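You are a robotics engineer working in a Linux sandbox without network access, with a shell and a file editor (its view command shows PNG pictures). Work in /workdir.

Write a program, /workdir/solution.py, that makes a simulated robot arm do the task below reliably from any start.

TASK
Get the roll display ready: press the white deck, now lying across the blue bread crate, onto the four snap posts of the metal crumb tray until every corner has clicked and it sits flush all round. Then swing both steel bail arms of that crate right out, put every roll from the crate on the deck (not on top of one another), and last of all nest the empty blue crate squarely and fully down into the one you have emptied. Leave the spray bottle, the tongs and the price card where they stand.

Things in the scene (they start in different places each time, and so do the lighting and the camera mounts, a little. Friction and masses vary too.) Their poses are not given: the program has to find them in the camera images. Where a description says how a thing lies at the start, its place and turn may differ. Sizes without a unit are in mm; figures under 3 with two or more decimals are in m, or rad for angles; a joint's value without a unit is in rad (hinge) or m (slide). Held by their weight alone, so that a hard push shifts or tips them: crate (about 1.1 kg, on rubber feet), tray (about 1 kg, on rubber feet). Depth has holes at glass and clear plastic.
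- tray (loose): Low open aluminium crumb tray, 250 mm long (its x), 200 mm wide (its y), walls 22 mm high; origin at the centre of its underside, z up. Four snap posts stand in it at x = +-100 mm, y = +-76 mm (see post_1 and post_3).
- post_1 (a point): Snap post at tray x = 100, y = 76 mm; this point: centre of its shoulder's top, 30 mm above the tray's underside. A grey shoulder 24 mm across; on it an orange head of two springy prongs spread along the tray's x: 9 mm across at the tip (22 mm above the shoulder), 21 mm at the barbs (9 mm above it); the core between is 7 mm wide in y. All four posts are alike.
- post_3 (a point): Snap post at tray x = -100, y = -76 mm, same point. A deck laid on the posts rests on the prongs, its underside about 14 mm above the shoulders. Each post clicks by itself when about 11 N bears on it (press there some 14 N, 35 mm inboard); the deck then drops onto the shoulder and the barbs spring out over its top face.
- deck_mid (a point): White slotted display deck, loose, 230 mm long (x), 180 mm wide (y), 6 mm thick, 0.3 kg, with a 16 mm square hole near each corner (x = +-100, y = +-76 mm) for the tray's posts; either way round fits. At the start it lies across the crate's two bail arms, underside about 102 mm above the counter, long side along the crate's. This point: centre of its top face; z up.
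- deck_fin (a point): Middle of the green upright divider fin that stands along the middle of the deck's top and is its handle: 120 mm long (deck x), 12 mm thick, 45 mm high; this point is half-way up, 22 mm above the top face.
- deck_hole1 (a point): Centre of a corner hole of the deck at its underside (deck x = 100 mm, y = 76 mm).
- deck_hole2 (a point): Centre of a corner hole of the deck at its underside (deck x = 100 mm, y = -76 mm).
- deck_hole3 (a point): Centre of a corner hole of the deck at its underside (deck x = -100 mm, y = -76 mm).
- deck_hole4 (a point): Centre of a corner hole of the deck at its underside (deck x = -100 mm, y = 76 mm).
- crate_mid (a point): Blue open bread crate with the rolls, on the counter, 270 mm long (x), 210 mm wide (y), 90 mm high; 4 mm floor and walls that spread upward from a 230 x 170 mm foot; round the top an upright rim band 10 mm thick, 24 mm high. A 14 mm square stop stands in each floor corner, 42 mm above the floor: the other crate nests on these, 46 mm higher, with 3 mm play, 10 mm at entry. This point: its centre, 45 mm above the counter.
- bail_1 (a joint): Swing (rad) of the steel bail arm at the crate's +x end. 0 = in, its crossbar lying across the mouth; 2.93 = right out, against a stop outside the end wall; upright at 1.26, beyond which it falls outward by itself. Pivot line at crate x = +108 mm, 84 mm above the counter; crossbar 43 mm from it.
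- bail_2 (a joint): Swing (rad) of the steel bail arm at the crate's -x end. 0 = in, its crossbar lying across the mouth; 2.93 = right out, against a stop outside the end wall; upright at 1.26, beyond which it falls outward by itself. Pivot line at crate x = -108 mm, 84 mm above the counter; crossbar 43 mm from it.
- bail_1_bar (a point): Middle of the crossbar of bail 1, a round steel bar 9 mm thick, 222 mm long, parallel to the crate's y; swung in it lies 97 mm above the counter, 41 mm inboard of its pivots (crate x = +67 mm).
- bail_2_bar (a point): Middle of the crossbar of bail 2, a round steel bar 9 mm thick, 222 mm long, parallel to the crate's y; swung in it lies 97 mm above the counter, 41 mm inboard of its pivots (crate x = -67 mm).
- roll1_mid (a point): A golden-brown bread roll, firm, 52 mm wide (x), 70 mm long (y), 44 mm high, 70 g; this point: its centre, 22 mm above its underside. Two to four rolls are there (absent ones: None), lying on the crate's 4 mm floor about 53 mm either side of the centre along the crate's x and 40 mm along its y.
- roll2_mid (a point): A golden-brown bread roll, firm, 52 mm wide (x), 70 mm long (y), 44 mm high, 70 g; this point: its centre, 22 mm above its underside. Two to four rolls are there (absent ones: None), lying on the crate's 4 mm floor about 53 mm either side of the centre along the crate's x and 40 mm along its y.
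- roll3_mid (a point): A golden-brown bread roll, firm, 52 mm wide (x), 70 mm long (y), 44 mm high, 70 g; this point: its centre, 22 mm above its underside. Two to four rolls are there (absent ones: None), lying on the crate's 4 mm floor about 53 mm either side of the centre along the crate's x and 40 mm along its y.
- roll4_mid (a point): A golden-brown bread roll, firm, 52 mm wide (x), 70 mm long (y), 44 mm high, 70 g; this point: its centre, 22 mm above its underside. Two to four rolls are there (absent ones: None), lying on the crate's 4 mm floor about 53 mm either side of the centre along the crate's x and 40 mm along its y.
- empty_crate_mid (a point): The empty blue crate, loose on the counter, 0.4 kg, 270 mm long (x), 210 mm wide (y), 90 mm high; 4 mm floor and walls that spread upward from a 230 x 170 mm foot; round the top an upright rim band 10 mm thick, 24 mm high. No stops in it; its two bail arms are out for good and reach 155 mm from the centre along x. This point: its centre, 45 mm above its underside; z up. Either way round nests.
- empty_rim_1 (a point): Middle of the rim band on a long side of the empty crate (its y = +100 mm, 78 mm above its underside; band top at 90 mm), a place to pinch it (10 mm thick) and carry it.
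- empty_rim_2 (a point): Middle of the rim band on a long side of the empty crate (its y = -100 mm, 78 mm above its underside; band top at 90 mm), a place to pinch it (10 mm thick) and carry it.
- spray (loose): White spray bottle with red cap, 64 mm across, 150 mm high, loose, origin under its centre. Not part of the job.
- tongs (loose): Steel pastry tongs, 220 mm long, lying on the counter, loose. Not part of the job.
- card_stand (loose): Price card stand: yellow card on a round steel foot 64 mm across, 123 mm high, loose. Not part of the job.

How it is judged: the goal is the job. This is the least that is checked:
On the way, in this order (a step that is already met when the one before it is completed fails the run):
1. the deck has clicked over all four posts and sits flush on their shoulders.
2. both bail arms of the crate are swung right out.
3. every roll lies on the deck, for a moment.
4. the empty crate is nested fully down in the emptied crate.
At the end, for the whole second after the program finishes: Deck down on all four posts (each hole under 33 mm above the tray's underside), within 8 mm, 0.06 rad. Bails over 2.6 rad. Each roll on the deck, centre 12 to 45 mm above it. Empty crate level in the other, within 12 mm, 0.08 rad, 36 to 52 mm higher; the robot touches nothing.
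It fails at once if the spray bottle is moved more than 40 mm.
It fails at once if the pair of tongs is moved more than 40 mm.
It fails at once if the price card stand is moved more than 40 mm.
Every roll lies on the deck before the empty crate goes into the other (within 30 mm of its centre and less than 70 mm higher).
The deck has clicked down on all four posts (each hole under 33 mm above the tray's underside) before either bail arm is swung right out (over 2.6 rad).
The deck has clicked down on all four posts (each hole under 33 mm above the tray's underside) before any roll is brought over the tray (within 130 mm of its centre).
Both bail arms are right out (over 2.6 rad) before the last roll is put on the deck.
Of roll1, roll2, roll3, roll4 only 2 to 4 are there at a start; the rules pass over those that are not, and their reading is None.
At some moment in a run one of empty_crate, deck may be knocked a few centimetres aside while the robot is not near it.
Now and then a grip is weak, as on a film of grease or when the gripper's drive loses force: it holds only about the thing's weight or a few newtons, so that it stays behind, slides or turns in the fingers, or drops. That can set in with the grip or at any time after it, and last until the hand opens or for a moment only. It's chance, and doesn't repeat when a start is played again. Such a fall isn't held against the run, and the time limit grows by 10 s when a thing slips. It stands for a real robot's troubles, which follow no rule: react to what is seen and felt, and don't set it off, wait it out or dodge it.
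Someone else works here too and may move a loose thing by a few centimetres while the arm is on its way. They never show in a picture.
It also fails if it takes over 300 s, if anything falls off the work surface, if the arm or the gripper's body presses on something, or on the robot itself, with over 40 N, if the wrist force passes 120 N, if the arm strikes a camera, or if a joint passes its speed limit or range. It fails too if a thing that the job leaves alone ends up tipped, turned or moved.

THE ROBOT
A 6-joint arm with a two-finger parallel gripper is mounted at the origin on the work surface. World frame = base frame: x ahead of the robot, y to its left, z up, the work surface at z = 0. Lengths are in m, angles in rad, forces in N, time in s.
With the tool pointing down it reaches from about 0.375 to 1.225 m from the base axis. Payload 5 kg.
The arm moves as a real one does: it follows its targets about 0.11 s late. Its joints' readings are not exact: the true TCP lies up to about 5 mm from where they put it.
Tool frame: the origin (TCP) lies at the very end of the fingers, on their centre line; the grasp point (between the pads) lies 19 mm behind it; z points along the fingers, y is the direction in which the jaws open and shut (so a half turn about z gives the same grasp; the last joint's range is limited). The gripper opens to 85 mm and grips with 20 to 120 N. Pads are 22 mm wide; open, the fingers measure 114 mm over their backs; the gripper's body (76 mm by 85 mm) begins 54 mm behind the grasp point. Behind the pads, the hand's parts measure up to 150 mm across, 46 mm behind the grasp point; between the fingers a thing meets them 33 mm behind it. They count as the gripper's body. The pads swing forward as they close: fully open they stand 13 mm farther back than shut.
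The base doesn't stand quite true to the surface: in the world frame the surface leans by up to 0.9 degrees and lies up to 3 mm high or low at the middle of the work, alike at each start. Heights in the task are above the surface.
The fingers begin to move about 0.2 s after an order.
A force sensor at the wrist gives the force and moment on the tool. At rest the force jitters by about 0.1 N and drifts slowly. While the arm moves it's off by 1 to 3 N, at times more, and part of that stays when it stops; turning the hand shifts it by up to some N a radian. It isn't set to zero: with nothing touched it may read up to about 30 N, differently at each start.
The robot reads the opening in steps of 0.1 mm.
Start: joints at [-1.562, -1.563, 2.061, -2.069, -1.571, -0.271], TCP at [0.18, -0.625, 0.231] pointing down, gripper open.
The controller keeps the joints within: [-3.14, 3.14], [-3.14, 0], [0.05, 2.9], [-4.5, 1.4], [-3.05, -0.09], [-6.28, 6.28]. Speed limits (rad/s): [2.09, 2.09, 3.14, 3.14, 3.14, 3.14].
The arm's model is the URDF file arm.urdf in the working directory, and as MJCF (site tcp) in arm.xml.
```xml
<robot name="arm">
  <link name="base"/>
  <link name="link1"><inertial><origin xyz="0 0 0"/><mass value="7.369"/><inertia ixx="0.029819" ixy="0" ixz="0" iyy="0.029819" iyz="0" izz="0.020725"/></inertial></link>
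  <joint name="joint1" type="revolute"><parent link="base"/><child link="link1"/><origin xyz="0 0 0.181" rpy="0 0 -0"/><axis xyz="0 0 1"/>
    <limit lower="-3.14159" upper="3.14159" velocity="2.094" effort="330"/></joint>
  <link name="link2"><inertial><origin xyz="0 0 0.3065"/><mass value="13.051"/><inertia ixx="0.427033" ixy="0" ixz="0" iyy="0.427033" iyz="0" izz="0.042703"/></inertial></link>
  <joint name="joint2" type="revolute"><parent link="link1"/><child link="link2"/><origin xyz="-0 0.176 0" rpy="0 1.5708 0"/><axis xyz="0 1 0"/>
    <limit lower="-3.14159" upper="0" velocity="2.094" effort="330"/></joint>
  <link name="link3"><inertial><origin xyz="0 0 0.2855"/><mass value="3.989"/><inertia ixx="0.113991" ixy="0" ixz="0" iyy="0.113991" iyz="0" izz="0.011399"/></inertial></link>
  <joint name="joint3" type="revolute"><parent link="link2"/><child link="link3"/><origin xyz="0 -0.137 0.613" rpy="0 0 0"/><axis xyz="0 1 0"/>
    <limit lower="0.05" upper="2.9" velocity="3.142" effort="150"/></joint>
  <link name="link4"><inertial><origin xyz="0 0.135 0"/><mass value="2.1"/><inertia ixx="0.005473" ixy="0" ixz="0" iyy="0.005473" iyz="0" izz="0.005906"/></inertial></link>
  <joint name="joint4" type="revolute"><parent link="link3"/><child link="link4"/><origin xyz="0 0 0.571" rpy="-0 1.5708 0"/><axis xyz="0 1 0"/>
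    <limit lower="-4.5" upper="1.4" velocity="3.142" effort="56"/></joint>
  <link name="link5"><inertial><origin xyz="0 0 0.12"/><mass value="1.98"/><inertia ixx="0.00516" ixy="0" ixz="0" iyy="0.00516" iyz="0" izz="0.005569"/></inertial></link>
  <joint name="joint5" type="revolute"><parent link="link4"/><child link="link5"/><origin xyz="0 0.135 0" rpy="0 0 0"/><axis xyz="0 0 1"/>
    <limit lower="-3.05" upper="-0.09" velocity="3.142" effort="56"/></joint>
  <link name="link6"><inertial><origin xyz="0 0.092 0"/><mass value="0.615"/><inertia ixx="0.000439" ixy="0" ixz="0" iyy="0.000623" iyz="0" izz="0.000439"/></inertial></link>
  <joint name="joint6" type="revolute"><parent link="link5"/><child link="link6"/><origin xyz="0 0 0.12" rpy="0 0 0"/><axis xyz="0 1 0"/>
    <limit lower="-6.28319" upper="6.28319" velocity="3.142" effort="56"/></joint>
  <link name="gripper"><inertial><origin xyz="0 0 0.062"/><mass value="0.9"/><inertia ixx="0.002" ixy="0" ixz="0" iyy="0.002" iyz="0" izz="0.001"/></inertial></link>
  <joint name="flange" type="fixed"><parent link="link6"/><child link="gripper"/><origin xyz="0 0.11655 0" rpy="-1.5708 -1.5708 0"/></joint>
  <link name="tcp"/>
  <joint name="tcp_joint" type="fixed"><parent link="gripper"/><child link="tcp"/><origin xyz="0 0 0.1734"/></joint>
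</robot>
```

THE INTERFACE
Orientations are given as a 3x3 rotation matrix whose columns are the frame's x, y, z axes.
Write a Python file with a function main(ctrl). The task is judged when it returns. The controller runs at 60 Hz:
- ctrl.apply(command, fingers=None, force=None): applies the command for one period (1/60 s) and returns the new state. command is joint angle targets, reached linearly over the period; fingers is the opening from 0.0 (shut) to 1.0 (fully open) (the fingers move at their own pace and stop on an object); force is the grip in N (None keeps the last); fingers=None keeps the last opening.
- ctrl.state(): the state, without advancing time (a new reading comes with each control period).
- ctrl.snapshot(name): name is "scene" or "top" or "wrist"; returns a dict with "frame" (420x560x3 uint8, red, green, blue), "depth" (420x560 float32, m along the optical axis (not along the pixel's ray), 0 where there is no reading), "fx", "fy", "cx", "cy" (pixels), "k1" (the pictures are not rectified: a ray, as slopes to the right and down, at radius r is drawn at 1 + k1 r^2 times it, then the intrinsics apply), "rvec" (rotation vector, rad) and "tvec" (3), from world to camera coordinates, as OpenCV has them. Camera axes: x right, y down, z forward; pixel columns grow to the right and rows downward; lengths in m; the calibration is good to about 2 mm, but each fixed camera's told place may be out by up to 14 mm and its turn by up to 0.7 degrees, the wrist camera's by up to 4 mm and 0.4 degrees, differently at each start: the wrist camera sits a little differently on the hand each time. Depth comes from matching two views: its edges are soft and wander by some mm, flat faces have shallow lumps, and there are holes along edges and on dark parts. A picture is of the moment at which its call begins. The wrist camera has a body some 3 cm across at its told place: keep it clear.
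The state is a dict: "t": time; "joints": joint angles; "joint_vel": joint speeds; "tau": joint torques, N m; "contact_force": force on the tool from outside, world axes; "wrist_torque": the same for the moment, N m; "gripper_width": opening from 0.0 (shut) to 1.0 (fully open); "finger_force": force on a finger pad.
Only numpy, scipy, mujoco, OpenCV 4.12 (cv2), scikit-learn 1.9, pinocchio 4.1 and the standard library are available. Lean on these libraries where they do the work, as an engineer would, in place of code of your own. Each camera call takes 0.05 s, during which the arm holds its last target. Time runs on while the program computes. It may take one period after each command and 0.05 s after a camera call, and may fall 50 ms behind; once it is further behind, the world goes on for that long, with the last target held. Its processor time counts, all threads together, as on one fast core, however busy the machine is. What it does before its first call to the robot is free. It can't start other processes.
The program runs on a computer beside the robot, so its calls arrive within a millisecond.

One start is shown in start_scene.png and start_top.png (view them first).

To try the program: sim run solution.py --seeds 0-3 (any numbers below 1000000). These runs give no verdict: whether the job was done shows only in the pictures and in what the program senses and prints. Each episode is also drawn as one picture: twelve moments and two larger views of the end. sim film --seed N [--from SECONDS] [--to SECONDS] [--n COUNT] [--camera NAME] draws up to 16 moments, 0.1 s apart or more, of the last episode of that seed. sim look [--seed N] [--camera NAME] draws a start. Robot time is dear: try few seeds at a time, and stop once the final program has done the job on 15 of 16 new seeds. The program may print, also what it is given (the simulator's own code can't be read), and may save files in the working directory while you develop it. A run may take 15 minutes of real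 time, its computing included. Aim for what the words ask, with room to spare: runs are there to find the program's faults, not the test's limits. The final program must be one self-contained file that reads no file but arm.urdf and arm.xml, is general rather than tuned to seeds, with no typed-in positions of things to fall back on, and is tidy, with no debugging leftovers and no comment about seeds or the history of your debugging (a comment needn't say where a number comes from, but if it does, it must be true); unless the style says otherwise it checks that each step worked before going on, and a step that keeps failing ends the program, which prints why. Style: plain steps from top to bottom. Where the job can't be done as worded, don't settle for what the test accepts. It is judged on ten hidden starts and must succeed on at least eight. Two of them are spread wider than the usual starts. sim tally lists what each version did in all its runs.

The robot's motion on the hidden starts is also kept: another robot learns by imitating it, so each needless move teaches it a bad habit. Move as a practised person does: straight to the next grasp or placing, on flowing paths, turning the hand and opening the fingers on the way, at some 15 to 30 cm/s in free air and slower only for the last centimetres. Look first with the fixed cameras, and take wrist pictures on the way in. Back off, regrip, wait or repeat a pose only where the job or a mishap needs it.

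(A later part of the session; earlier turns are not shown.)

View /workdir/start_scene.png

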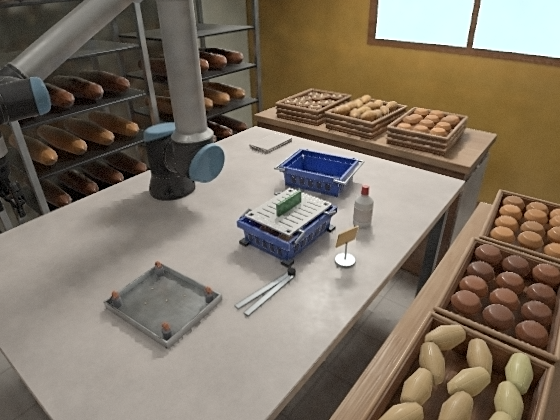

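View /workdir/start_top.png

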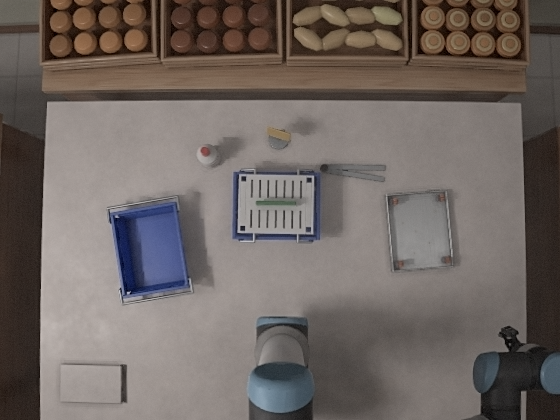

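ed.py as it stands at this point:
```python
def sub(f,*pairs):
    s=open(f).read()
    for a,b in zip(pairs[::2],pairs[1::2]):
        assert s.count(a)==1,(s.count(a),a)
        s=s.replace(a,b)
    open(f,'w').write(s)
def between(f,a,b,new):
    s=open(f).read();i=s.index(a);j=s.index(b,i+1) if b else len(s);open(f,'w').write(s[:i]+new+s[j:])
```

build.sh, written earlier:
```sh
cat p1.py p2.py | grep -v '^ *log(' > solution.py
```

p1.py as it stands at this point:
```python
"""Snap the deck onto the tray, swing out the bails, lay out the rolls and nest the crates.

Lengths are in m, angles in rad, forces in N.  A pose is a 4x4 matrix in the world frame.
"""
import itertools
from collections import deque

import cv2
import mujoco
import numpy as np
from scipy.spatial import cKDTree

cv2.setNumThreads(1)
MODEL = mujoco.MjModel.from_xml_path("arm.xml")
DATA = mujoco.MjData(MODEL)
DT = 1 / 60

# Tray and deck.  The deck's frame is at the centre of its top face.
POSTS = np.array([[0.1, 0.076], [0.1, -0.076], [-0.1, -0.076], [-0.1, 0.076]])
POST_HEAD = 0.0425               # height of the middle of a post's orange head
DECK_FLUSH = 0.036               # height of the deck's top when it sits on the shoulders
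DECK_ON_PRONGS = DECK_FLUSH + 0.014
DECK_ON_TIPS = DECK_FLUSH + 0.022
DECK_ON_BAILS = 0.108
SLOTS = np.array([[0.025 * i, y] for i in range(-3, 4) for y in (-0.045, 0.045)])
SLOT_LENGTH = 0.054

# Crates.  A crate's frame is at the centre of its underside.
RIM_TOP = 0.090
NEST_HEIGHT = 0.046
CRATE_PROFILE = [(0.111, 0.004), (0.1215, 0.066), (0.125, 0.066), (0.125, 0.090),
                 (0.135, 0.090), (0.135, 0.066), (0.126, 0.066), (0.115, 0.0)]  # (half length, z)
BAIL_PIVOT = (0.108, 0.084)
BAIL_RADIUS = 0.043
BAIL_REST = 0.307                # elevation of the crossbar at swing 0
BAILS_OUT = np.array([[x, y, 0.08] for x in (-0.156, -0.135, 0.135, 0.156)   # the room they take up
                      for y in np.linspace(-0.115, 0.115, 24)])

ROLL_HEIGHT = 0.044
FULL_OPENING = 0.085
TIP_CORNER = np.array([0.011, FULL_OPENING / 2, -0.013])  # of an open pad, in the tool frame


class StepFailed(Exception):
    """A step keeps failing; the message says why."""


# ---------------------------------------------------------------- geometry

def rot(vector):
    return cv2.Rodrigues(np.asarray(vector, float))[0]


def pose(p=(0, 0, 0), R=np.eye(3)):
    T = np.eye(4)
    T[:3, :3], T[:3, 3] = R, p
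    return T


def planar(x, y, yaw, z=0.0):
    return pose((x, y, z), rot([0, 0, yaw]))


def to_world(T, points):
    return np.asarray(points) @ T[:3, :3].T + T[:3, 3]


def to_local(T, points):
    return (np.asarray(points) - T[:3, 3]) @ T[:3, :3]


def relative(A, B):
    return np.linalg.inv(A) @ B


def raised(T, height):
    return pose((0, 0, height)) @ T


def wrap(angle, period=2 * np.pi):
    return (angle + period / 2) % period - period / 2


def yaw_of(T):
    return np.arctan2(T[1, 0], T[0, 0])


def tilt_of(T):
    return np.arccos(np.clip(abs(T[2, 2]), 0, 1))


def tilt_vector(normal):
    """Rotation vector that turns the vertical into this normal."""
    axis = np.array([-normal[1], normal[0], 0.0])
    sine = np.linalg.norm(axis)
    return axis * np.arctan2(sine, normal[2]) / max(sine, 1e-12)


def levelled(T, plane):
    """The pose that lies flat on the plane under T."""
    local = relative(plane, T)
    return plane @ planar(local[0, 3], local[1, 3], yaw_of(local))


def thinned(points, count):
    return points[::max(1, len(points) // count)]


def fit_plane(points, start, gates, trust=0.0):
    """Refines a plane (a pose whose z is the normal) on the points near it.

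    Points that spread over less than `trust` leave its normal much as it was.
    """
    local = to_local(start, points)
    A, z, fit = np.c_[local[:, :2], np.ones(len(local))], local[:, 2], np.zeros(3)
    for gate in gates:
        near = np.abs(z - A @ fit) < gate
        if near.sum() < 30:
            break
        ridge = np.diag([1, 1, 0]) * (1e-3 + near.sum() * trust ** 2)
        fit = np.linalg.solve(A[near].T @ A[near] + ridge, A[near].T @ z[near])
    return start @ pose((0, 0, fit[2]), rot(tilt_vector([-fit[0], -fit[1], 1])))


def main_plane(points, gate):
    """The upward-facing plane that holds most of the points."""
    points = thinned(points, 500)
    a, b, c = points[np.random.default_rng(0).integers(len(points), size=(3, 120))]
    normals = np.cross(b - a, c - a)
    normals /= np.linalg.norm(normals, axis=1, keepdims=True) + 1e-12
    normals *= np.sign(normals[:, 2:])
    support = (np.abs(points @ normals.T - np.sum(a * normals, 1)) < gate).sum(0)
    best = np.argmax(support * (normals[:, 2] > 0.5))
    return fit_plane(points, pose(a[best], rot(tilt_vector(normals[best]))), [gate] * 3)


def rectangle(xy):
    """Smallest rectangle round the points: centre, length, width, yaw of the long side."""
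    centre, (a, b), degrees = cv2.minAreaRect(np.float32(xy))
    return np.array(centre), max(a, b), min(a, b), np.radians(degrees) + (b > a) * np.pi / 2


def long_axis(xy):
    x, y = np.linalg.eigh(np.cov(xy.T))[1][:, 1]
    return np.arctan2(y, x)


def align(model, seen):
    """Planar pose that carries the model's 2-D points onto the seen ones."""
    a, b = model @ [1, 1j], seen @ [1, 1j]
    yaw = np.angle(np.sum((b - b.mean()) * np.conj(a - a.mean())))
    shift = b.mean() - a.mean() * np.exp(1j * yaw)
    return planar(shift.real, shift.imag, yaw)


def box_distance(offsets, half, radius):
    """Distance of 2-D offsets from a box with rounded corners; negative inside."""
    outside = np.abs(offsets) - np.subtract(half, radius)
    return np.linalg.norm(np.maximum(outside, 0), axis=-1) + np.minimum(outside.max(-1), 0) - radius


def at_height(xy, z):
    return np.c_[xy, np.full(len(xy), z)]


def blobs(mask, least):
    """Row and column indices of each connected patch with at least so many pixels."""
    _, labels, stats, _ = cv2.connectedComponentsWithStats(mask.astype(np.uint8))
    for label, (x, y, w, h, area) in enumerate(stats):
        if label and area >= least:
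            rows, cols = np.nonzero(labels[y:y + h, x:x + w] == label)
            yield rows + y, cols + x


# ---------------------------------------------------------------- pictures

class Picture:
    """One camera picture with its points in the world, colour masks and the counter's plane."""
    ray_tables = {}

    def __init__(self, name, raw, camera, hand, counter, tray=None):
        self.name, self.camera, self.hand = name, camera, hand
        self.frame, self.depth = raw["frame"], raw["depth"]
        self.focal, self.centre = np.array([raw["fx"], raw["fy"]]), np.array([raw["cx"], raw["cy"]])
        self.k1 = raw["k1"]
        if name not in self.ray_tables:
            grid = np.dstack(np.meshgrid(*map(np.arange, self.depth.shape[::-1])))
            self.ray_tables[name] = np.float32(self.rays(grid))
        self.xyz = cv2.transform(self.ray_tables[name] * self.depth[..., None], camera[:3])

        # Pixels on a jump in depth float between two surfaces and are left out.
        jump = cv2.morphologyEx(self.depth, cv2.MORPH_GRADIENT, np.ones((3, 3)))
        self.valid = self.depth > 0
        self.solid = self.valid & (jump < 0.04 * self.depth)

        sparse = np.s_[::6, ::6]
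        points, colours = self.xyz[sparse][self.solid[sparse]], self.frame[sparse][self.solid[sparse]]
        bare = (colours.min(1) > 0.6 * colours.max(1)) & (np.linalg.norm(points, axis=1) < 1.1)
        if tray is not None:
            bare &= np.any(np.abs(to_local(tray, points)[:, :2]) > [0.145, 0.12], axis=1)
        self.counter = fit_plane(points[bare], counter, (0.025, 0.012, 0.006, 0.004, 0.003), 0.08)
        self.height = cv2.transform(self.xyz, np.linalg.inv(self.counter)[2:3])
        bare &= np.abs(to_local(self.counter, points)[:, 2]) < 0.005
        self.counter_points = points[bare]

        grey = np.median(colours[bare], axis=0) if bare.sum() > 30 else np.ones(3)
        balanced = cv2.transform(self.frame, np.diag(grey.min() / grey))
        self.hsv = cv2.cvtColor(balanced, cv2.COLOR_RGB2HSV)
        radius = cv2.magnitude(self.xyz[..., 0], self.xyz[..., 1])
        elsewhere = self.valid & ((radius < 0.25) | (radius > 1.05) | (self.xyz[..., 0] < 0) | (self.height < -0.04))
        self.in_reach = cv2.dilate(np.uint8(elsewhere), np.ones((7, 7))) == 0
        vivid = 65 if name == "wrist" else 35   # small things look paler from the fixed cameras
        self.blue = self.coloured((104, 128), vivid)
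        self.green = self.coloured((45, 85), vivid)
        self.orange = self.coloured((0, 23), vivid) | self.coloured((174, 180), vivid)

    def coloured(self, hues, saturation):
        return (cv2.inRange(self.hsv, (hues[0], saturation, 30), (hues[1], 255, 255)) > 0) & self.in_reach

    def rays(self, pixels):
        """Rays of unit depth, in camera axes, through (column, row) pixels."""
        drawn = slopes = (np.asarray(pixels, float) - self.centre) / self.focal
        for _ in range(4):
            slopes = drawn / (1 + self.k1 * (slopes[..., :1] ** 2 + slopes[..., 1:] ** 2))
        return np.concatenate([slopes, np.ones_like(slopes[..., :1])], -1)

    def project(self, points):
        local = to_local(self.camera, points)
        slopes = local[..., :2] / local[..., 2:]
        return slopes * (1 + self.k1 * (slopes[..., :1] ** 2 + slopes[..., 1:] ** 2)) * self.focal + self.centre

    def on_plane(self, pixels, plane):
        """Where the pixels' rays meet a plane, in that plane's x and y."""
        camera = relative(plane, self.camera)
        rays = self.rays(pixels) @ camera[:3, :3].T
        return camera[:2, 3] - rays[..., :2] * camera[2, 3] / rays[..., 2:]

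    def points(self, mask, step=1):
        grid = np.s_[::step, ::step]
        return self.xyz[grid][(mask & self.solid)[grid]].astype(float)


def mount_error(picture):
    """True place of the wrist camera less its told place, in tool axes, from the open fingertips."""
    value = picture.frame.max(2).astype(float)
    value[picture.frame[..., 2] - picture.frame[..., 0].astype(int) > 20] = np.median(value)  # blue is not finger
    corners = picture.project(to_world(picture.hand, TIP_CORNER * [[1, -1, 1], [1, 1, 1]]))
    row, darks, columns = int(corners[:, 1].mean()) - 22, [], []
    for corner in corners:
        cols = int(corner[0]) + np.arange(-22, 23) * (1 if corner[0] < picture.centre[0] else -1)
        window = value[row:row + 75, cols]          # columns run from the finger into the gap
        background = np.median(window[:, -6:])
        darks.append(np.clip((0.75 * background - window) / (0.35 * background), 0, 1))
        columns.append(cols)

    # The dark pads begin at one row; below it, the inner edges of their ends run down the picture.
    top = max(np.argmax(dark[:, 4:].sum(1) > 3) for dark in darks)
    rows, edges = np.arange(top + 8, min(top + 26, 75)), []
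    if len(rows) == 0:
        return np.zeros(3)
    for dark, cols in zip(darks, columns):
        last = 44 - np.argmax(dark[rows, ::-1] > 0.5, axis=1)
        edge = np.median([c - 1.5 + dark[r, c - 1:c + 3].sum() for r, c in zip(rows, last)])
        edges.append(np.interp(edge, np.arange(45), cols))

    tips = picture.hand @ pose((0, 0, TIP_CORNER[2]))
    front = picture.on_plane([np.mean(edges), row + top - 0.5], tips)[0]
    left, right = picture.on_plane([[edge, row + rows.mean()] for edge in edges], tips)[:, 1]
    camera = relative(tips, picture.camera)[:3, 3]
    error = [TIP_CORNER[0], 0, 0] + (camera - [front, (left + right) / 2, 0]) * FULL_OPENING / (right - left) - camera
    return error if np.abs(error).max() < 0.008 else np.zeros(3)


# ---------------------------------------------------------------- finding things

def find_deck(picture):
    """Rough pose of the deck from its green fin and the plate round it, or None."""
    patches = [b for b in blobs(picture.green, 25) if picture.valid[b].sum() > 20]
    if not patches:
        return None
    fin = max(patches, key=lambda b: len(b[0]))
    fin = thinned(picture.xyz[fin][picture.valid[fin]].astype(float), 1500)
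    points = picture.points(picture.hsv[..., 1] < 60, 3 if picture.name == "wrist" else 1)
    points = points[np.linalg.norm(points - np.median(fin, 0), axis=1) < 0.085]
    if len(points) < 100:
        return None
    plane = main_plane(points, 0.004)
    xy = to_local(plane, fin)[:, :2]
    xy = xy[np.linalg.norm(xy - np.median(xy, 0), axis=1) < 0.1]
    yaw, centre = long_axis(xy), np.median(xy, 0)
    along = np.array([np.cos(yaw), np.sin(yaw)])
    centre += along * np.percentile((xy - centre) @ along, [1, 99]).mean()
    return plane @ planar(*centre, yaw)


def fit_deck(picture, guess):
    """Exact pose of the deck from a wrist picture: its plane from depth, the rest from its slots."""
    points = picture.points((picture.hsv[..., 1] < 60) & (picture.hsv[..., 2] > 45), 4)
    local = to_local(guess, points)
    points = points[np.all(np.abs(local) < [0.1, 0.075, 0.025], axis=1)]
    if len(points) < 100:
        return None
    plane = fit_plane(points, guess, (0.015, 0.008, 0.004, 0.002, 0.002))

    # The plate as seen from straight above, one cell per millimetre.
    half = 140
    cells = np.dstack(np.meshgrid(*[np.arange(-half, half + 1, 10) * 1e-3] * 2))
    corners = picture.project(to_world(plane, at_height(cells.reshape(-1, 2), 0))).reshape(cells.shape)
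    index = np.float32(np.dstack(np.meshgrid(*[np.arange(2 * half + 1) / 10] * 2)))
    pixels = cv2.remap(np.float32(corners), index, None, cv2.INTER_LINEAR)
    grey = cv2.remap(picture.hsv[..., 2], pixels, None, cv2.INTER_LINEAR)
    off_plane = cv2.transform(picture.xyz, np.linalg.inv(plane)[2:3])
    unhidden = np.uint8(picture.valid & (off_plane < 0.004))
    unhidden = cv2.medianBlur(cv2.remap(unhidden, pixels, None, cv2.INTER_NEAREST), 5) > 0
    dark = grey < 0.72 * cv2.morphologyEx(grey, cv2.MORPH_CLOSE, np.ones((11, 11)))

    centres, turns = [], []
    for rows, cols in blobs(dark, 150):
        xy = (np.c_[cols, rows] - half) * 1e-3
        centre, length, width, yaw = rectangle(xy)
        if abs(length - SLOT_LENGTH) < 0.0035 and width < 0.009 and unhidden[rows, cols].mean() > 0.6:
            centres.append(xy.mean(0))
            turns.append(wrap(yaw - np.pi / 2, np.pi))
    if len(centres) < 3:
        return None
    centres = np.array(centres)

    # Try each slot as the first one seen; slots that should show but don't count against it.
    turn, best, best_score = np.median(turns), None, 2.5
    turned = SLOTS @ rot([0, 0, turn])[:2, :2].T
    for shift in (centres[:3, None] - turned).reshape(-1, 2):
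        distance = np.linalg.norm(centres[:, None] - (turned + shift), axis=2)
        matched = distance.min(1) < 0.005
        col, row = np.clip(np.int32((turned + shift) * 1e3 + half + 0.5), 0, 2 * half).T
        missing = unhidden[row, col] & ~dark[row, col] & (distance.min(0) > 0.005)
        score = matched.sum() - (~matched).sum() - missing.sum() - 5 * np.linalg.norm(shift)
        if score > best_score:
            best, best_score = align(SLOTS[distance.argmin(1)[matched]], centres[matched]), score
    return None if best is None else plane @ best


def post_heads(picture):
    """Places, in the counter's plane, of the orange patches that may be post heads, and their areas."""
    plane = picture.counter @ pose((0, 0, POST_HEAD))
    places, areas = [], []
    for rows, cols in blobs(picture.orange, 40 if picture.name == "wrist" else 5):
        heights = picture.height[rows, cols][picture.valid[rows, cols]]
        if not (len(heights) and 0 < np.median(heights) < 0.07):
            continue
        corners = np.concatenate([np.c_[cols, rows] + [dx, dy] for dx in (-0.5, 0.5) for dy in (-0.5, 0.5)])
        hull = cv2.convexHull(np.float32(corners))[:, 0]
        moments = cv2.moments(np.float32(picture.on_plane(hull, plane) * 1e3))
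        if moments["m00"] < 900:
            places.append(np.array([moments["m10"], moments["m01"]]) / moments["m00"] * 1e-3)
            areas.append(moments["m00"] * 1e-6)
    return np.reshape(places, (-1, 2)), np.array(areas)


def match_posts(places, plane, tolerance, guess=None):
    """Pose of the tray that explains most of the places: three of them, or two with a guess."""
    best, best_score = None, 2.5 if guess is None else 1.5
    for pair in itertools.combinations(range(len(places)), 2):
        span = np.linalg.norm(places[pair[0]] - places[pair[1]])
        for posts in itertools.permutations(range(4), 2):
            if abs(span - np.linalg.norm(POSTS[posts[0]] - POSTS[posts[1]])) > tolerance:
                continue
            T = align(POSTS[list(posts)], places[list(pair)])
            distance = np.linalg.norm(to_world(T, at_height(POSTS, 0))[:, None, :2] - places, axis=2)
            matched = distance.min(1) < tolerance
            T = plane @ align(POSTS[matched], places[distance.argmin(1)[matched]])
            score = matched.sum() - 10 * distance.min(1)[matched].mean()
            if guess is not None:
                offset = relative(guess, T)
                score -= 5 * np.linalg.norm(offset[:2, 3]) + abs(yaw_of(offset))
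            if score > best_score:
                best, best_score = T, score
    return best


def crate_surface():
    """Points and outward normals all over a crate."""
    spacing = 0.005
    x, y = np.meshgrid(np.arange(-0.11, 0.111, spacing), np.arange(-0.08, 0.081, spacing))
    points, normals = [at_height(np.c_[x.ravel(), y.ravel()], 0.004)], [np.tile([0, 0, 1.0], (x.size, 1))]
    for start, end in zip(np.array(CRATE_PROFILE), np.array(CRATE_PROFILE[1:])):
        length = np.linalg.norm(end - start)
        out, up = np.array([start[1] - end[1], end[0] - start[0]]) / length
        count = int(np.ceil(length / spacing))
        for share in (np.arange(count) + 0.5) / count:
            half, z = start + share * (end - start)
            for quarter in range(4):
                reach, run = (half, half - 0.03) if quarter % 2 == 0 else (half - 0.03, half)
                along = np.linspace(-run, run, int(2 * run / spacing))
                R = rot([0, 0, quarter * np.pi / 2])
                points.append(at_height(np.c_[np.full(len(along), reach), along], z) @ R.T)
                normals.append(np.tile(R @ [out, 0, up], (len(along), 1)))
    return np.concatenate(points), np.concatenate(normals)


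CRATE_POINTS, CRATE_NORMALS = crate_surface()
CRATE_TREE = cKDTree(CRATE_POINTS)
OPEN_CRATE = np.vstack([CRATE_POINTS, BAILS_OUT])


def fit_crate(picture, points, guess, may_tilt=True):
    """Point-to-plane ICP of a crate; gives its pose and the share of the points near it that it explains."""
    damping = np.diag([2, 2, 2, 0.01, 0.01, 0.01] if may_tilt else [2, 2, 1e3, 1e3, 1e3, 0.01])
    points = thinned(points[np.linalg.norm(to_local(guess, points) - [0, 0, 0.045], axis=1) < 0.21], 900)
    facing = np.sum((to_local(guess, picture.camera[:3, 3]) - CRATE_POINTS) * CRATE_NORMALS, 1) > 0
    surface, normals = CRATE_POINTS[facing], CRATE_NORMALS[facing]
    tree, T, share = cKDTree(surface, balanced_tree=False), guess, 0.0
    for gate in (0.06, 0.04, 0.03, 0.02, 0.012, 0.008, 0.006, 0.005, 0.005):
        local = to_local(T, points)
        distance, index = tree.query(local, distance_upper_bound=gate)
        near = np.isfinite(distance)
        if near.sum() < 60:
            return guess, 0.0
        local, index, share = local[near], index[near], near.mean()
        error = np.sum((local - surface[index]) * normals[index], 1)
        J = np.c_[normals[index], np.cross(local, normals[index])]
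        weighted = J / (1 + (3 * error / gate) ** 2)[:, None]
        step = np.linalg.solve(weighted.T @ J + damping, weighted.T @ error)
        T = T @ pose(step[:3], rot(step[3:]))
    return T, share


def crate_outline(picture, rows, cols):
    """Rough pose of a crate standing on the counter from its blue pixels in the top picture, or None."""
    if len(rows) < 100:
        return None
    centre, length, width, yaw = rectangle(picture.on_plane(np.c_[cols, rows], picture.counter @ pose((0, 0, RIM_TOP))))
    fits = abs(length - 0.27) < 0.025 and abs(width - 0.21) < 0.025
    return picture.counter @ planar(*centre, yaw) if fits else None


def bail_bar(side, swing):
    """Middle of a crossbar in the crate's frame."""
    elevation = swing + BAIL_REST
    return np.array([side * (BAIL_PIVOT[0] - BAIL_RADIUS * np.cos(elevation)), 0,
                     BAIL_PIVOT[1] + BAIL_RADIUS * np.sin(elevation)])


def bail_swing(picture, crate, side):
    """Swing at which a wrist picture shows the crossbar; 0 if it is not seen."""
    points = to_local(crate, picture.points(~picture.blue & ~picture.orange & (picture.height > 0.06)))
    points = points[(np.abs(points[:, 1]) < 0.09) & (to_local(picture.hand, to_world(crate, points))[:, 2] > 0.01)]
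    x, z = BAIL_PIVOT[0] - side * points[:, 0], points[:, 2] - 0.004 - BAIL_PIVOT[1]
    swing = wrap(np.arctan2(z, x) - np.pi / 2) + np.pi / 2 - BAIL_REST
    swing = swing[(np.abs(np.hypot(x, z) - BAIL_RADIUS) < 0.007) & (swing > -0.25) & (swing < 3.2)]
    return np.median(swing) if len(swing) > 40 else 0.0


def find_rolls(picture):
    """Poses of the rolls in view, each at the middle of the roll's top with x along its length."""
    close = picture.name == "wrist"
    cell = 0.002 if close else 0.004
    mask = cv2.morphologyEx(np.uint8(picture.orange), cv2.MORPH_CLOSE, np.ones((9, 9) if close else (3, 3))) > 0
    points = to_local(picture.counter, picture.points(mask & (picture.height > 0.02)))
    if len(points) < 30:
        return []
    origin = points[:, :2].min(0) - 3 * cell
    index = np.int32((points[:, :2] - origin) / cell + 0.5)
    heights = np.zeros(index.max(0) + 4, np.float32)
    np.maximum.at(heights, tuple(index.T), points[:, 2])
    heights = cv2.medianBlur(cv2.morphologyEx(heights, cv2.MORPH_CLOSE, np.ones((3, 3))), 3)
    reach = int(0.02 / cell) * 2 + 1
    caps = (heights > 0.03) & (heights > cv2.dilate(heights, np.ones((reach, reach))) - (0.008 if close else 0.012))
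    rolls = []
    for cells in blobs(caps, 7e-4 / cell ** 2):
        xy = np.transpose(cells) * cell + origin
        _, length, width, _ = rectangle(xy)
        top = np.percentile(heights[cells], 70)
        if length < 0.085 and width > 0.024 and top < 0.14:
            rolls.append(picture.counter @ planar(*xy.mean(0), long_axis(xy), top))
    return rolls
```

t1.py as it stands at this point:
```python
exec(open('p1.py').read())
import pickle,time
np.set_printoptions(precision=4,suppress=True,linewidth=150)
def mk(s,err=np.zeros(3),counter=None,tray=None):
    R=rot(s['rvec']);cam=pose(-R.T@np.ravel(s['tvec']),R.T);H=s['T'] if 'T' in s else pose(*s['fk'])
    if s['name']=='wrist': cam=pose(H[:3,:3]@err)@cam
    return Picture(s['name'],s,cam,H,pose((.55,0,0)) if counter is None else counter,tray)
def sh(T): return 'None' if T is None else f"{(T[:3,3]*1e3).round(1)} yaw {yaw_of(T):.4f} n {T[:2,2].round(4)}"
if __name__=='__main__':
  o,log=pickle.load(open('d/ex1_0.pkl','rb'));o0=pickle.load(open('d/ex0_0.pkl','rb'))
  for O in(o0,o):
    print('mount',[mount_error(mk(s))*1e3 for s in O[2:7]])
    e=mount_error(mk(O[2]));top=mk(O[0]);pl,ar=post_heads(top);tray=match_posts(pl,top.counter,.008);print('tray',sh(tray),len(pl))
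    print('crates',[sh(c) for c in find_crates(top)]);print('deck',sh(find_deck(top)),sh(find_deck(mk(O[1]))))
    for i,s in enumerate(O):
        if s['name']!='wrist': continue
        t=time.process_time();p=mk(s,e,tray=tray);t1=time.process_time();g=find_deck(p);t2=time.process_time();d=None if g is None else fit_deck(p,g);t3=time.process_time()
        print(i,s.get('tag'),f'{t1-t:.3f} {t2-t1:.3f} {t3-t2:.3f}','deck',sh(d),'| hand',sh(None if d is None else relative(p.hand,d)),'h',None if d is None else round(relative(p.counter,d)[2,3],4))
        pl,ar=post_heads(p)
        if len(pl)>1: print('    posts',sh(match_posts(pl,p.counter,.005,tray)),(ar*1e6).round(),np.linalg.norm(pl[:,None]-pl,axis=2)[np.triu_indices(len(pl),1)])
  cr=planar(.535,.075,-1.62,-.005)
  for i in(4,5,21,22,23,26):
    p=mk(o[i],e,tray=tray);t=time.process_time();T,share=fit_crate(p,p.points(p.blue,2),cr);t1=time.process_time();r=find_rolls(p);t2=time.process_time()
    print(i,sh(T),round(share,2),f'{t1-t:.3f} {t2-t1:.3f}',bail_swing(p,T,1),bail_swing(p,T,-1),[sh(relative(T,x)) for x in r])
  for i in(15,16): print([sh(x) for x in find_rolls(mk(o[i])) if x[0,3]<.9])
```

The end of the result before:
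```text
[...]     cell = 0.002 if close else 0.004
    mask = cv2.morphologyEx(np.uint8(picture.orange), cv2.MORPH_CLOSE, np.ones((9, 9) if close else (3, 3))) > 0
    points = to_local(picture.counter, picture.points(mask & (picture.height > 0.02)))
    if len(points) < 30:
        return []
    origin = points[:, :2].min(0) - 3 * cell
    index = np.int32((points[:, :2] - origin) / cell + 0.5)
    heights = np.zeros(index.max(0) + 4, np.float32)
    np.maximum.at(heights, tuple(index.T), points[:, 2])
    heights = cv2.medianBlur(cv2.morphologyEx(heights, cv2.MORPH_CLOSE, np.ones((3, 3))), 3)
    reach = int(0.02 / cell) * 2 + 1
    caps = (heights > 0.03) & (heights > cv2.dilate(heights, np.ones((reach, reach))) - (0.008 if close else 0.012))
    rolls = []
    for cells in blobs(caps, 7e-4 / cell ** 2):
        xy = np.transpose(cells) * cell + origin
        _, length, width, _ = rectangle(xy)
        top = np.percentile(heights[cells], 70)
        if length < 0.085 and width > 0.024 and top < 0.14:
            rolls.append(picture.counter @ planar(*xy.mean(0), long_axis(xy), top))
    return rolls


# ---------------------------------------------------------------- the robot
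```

```bash
cd /workdir; python - <<'E'
from ed import *
sub('p1.py','        self.counter_points = points[bare]\n','','DECK_ON_TIPS = DECK_FLUSH + 0.022\n','','        centre, length, width, yaw = rectangle(xy)\n        if abs(length - SLOT','        _, length, width, yaw = rectangle(xy)\n        if abs(length - SLOT')
E
cat > t7.py <<'E'
exec(open('t1.py').read().split("if __name__")[0]);exec(open('p2.py').read())
import glob
for f in glob.glob('d/r*.pkl'):
    o,_=pickle.load(open(f,'rb'));e=mount_error(mk(o[0]));t=mk(o[1])
    hs=[round(float(np.median(t.height[b][t.valid[b]]))*1e3) for b in blobs(t.orange,5) if t.valid[b].any()]
    S=[];fl=[]
    for s in o[4:]:
        if s['name']!='wrist':continue
        p=mk(s,e)
        for r in find_rolls(p):
            l=to_local(r,p.xyz[::2,::2].reshape(-1,3));m=(abs(l[:,0])<.025)&(abs(l[:,1])<.016)&(abs(l[:,2])<.008)
            h=p.hsv[::2,::2].reshape(-1,3)[m];S.append((np.median(h[:,0]),np.median(h[:,1]),p.orange[::2,::2].ravel()[m].mean()))
        d=see_deck(p,pose())
        if d is not None and d[2,3]<.035 and np.linalg.norm(d[:2,3]-p.hand[:2,3])<.02 and not fl:
            loc=to_local(d,to_world(p.counter,at_height(post_heads(p)[0],POST_HEAD)));fl=loc[(abs(abs(loc[:,0])-.1)<.01)&(abs(abs(loc[:,1])-.076)<.01),:2].round(4).tolist()
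    S=np.array(S);print(f,'post h',hs,'roll maxH',S[:,0].max(),'minS',S[:,1].min(),'min share',S[:,2].min().round(2),fl)
E
python t7.py
```

```text
d/r45766.pkl post h [0, 80, 134, 38, 29, 22, 30, -8, 0] roll maxH 20.0 minS 91.0 min share 0.71 [[-0.0981, 0.0718], [0.0983, 0.0722], [0.0992, -0.0806], [-0.0983, -0.081]]
d/r39841.pkl post h [78, 137, 25, 30, 24, 27, -11] roll maxH 16.0 minS 91.0 min share 0.8 [[-0.1004, 0.0784], [-0.0994, -0.0742]]
d/r8272.pkl post h [71, 134, 27, 23, 27, 27] roll maxH 15.0 minS 96.0 min share 0.9 [[-0.0996, -0.08], [-0.0995, 0.0739]]
d/r37881.pkl post h [132, 76, 33, 22, 25, 27] roll maxH 14.0 minS 90.0 min share 0.85 [[-0.0993, -0.0788], [-0.0994, 0.0747]]
d/r5174.pkl post h [134, 87, 24, 32, 29, 30, 486] roll maxH 17.5 minS 90.5 min share 0.75 [[-0.0993, -0.0783], [-0.099, 0.0739]]
d/r11798.pkl post h [134, 80, 27, 25, 33, 19, 533] roll maxH 14.0 minS 91.0 min share 0.79 [[-0.0987, -0.074], [-0.0983, 0.0797]]
d/r22973.pkl post h [132, 84, 20, 29, 21, 28, 209, 490] roll maxH 15.0 minS 94.0 min share 0.87 [[-0.0988, -0.0755], [-0.0991, 0.0765]]
d/r1313.pkl post h [87, 126, 25, 19, -13, 24, 29, -15, -17] roll maxH 15.0 minS 93.0 min share 0.81 [[-0.0982, -0.0801], [-0.099, 0.073]]
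d/r37770.pkl post h [132, 95, 32, 24, 108, 28, 26] roll maxH 14.0 minS 99.0 min share 0.88 [[-0.1002, -0.0783], [-0.099, 0.075]]
```

```bash
cd /workdir; python - <<'E'
from ed import *
sub('p1.py','(0, 23), vivid','(0, 26), vivid','and 0 < np.median(heights)','and 0.008 < np.median(heights)','POST_HEAD = 0.0425 ','POST_HEAD = 0.043  ')
E
sh build.sh; cat p1.py p2.py rec.py > dev.py; sim run dev.py --seeds 116,125,138,142 | grep -v 'spot.*0.0060\|empty crate <\|top crate'
```

```text
seed 116: ran (45.94 s, 0.07 s of it while the program computed)
  peaks (forces smoothed over 0.04 s; joint_speed as a share of its limit): {'wrist_N': 66.47, 'joint_speed': 0.57}
  printed:
    [3.0] top shift [0.0116, -0.0155, 0.0006] <[580.3 -37.4  -5.9] y1.698 n[-0.012  0.001]> <[587.7 -25.2 102.1] y1.770 n[-0.013  0.003]>
    [6.4] posts [364.7232, 380.9456] [[515.0, 44.0], [475.0, 270.0]] tray <[ 511.3 -423.1   -6.1] y0.012 n[-0.017 -0.003]> was <[ 506.5 -425.2   -6.5] y0.007 n[-0.009 -0.   ]> held <[ 0.   0.6 15.6] y-3.136 n[0.001 0.   ]>
    [8.6] first contact 0.0116 [0.0005, -0.0007]
    [9.4] pressed 0.0007 [0.0011, -0.0016]
    [10.4] deck <[ 1.5 -0.5 36.7] y-3.141 n[0.001 0.001]> [0.0364, 0.0365, 0.0369, 0.0368]
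    the deck sits flush on all four posts
    [17.8] bails 2.9542 2.6655 <[582.2 -34.2  -5.4] y1.696 n[-0.013 -0.004]>
    a bail is not right out yet
    [18.1] bails 2.9576 2.9285 <[582.2 -34.2  -5.4] y1.696 n[-0.013 -0.004]>
    both bails are right out
    [18.1] rolls 2
    the grip on a roll failed: looking where it lies
    [27.8] deck by posts None <[ 509.5 -427.1   30.7] y-3.133 n[-0.013  0.002]>
    [34.2] laid <[ 43.6 -45.8  44. ] y-1.598 n[-0.001 -0.001]> <[-42.9 -46.8  44.4] y-1.537 n[-0.001 -0.001]>
    every roll lies on the deck
    [39.9] held <[-0.7 99.6 69.6] y0.005 n[-0.001  0.011]>
    [41.6] held <[-0.8 99.8 69.5] y0.008 n[0.   0.01]>
    [43.4] lowered [-0.0004, 0.0004, -0.0]
    [44.6] nest <[ 0.5 -7.5 45.5] y-0.000 n[-0.007  0.001]>
    the empty crate is nested: job done
    saved 37413
seed 125: ran (56.37 s, 0.1 s of it while the program computed)
  peaks (forces smoothed over 0.04 s; joint_speed as a share of its limit): {'wrist_N': 70.65, 'joint_speed': 0.58}; upsets: ['tray was moved 32 mm at 7.0 s']
  printed:
    [3.3] top shift [0.0125, 0.0065, -0.0174] <[522.  112.2  -5.5] y1.468 n[-0.013 -0.001]> <[525.7 117.9 102.2] y1.432 n[-0.014 -0.002]>
    [7.2] posts [351.2527, 49.7655, 340.0223] [[508.0, 13.0], [3.0, 137.0], [468.0, 248.0]] tray None was <[ 541.6 -289.2   -4.7] y0.109 n[-0.009  0.   ]> held <[ 0.2 -0.3 16.3] y-3.140 n[0.002 0.003]>
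    [7.8] posts [374.3908, 336.085] [[517.0, 57.0], [472.0, 278.0]] tray <[ 568.8 -271.7   -4.8] y0.109 n[-0.01  -0.004]> was <[ 568.9 -272.    -4.8] y0.105 n[-0.01  -0.004]> held <[ 0.2 -0.1 16.3] y-3.139 n[0.001 0.003]>
    [9.9] first contact 0.0116 [0.0007, -0.0006]
    [10.8] pressed 0.0005 [0.0006, -0.0008]
    [11.8] deck <[ 0.8 -0.8 37. ] y3.141 n[0.001 0.   ]> [0.0366, 0.0366, 0.0363, 0.0363]
    the deck sits flush on all four posts
    [19.1] bails 2.9518 2.9517 <[522.  113.2  -5.3] y1.467 n[-0.009 -0.003]>
    both bails are right out
    [19.1] rolls 4
    [43.3] deck by posts <[ 569.2 -273.5   32. ] y-3.034 n[-0.015 -0.003]> <[ 568.2 -277.8   32.5] y-3.001 n[-0.016 -0.004]>
    [45.4] deck by posts <[ 568.5 -274.2   31.7] y-3.035 n[-0.015 -0.004]> <[ 569.2 -273.5   32. ] y-3.034 n[-0.015 -0.003]>
    [45.4] laid <[ 45.2 -46.6  44.7] y-1.596 n[-0.  0.]> <[42.6 50.1 44.5] y-1.510 n[-0.  0.]> <[-47.7 -46.6  44.8] y-1.501 n[-0.  0.]> <[-44.5  45.1  44.8] y-1.578 n[-0.  0.]>
    every roll lies on the deck
    [50.7] held <[ 0.4 98.4 70.6] y-3.138 n[-0.     0.014]>
    [52.0] held <[ 0.8 98.4 70.4] y-3.141 n[-0.001  0.014]>
    [53.8] lowered [-0.0001, 0.0, -0.0004]
    [55.0] nest <[ 0.7 -0.5 45.9] y-0.001 n[-0. -0.]>
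    the empty crate is nested: job done
    saved 24865
seed 138: ran (53.06 s, 0.07 s of it while the program computed)
  peaks (forces smoothed over 0.04 s; joint_speed as a share of its limit): {'wrist_N': 68.67, 'joint_speed': 0.6}; upsets: ['deck knocked at 51.4 s']
  printed:
    [2.7] top shift [-0.0024, 0.007, -0.014] <[568.  -99.3  -5.6] y1.693 n[-0.018 -0.   ]> <[ 565.  -103.   102.1] y1.665 n[-0.019 -0.   ]>
    [6.1] posts [343.8439, 366.1376] [[507.0, 56.0], [469.0, 277.0]] tray <[ 526.2 -356.6   -6.9] y-0.103 n[-0.016 -0.006]> was <[ 527.6 -358.1   -4.9] y-0.097 n[-0.018  0.001]> held <[-0.4 -0.1 15.8] y-3.140 n[0.002 0.005]>
    [8.2] first contact 0.0126 [0.0005, -0.0006]
    [9.0] pressed 0.0016 [0.0007, -0.001]
    [10.0] deck <[ 1.4 -0.4 37.7] y3.139 n[ 0.002 -0.002]> [0.0368, 0.0371, 0.0367, 0.0364]
    the deck sits flush on all four posts
    [17.4] bails 2.9408 2.9037 <[566.6 -95.9  -5.4] y1.695 n[-0.013 -0.007]>
    both bails are right out
    [17.4] rolls 4
    [33.1] deck by posts <[ 523.7 -356.    29.9] y3.038 n[-0.008 -0.003]> <[ 525.1 -357.    30.6] y3.029 n[-0.007 -0.003]>
    [33.1] spot [0.039, -0.047] 0.0054
    [39.5] deck by posts <[ 524.9 -355.2   30.6] y3.039 n[-0.008 -0.002]> <[ 523.7 -356.    29.9] y3.038 n[-0.008 -0.003]>
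    [41.6] laid <[46.8 47.5 44.3] y-1.546 n[ 0.001 -0.   ]> <[ 40.  -46.4  44.4] y-1.569 n[ 0.001 -0.   ]> <[-47.   45.7  44. ] y-1.618 n[ 0.001 -0.   ]> <[-47.  -46.2  44.5] y-1.575 n[ 0.001 -0.   ]>
    every roll lies on the deck
    [46.9] held <[   0.  -100.1   69.4] y0.001 n[-0.001 -0.005]>
    [48.7] held <[ -0.3 -99.9  69.3] y-0.001 n[-0.    -0.005]>
    [50.5] lowered [0.0, 0.0001, 0.0005]
    [51.7] nest <[ 0.1  4.  46.8] y-0.003 n[ 0.001 -0.003]>
    the empty crate is nested: job done
    saved 5097
seed 142: ran (46.15 s, 0.12 s of it while the program computed)
  peaks (forces smoothed over 0.04 s; joint_speed as a share of its limit): {'wrist_N': 71.39, 'joint_speed': 0.52}
  printed:
    [3.0] top shift [0.011, -0.0121, -0.0077] <[561.7 -12.7  -5.1] y1.704 n[-0.014 -0.003]> <[554.8 -11.2 102.5] y1.759 n[-0.016 -0.005]>
    [6.3] posts [340.3727, 346.4776] [[31.0, 73.0], [82.0, 289.0]] tray <[533.6 257.7  -5.1] y-0.079 n[-0.01  -0.004]> was <[534.8 257.2  -4.8] y-0.075 n[-0.007 -0.001]> held <[ 0.1  0.4 16.1] y3.138 n[0.001 0.003]>
    [8.5] first contact 0.0100 [-0.0001, 0.0001]
    [9.3] pressed -0.0010 [0.0002, 0.0003]
    [10.3] deck <[ 0.5  1.3 35.5] y-3.141 n[0.003 0.   ]> [0.0366, 0.0367, 0.0362, 0.0362]
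    the deck sits flush on all four posts
    [17.4] bails 2.9447 2.9513 <[561.5 -10.9  -4.9] y1.705 n[-0.009 -0.005]>
    both bails are right out
    [17.4] rolls 3
    [35.2] laid <[41.1 46.5 44.1] y-1.502 n[0.001 0.001]> <[-45.9  47.   44.2] y-1.661 n[0.001 0.001]> <[-42.9 -47.3  44.2] y-1.497 n[0.001 0.001]>
    every roll lies on the deck
    [40.4] held <[ 0.1 98.6 70.6] y3.140 n[-0.001  0.013]>
    [41.7] held <[-0.2 99.  70.5] y-3.138 n[-0.     0.012]>
    [43.5] lowered [0.0002, -0.0001, -0.0002]
    [44.7] nest <[ 0.2 -1.7 45.6] y0.003 n[-0.003  0.009]>
    the empty crate is nested: job done
    saved 29611
seed 116 drawn, picture: /workdir/pics/film_19_116.png
seed 125 drawn, picture: /workdir/pics/film_19_125.png
seed 138 drawn, picture: /workdir/pics/film_19_138.png
seed 142 drawn, picture: /workdir/pics/film_19_142.png
4 run
```

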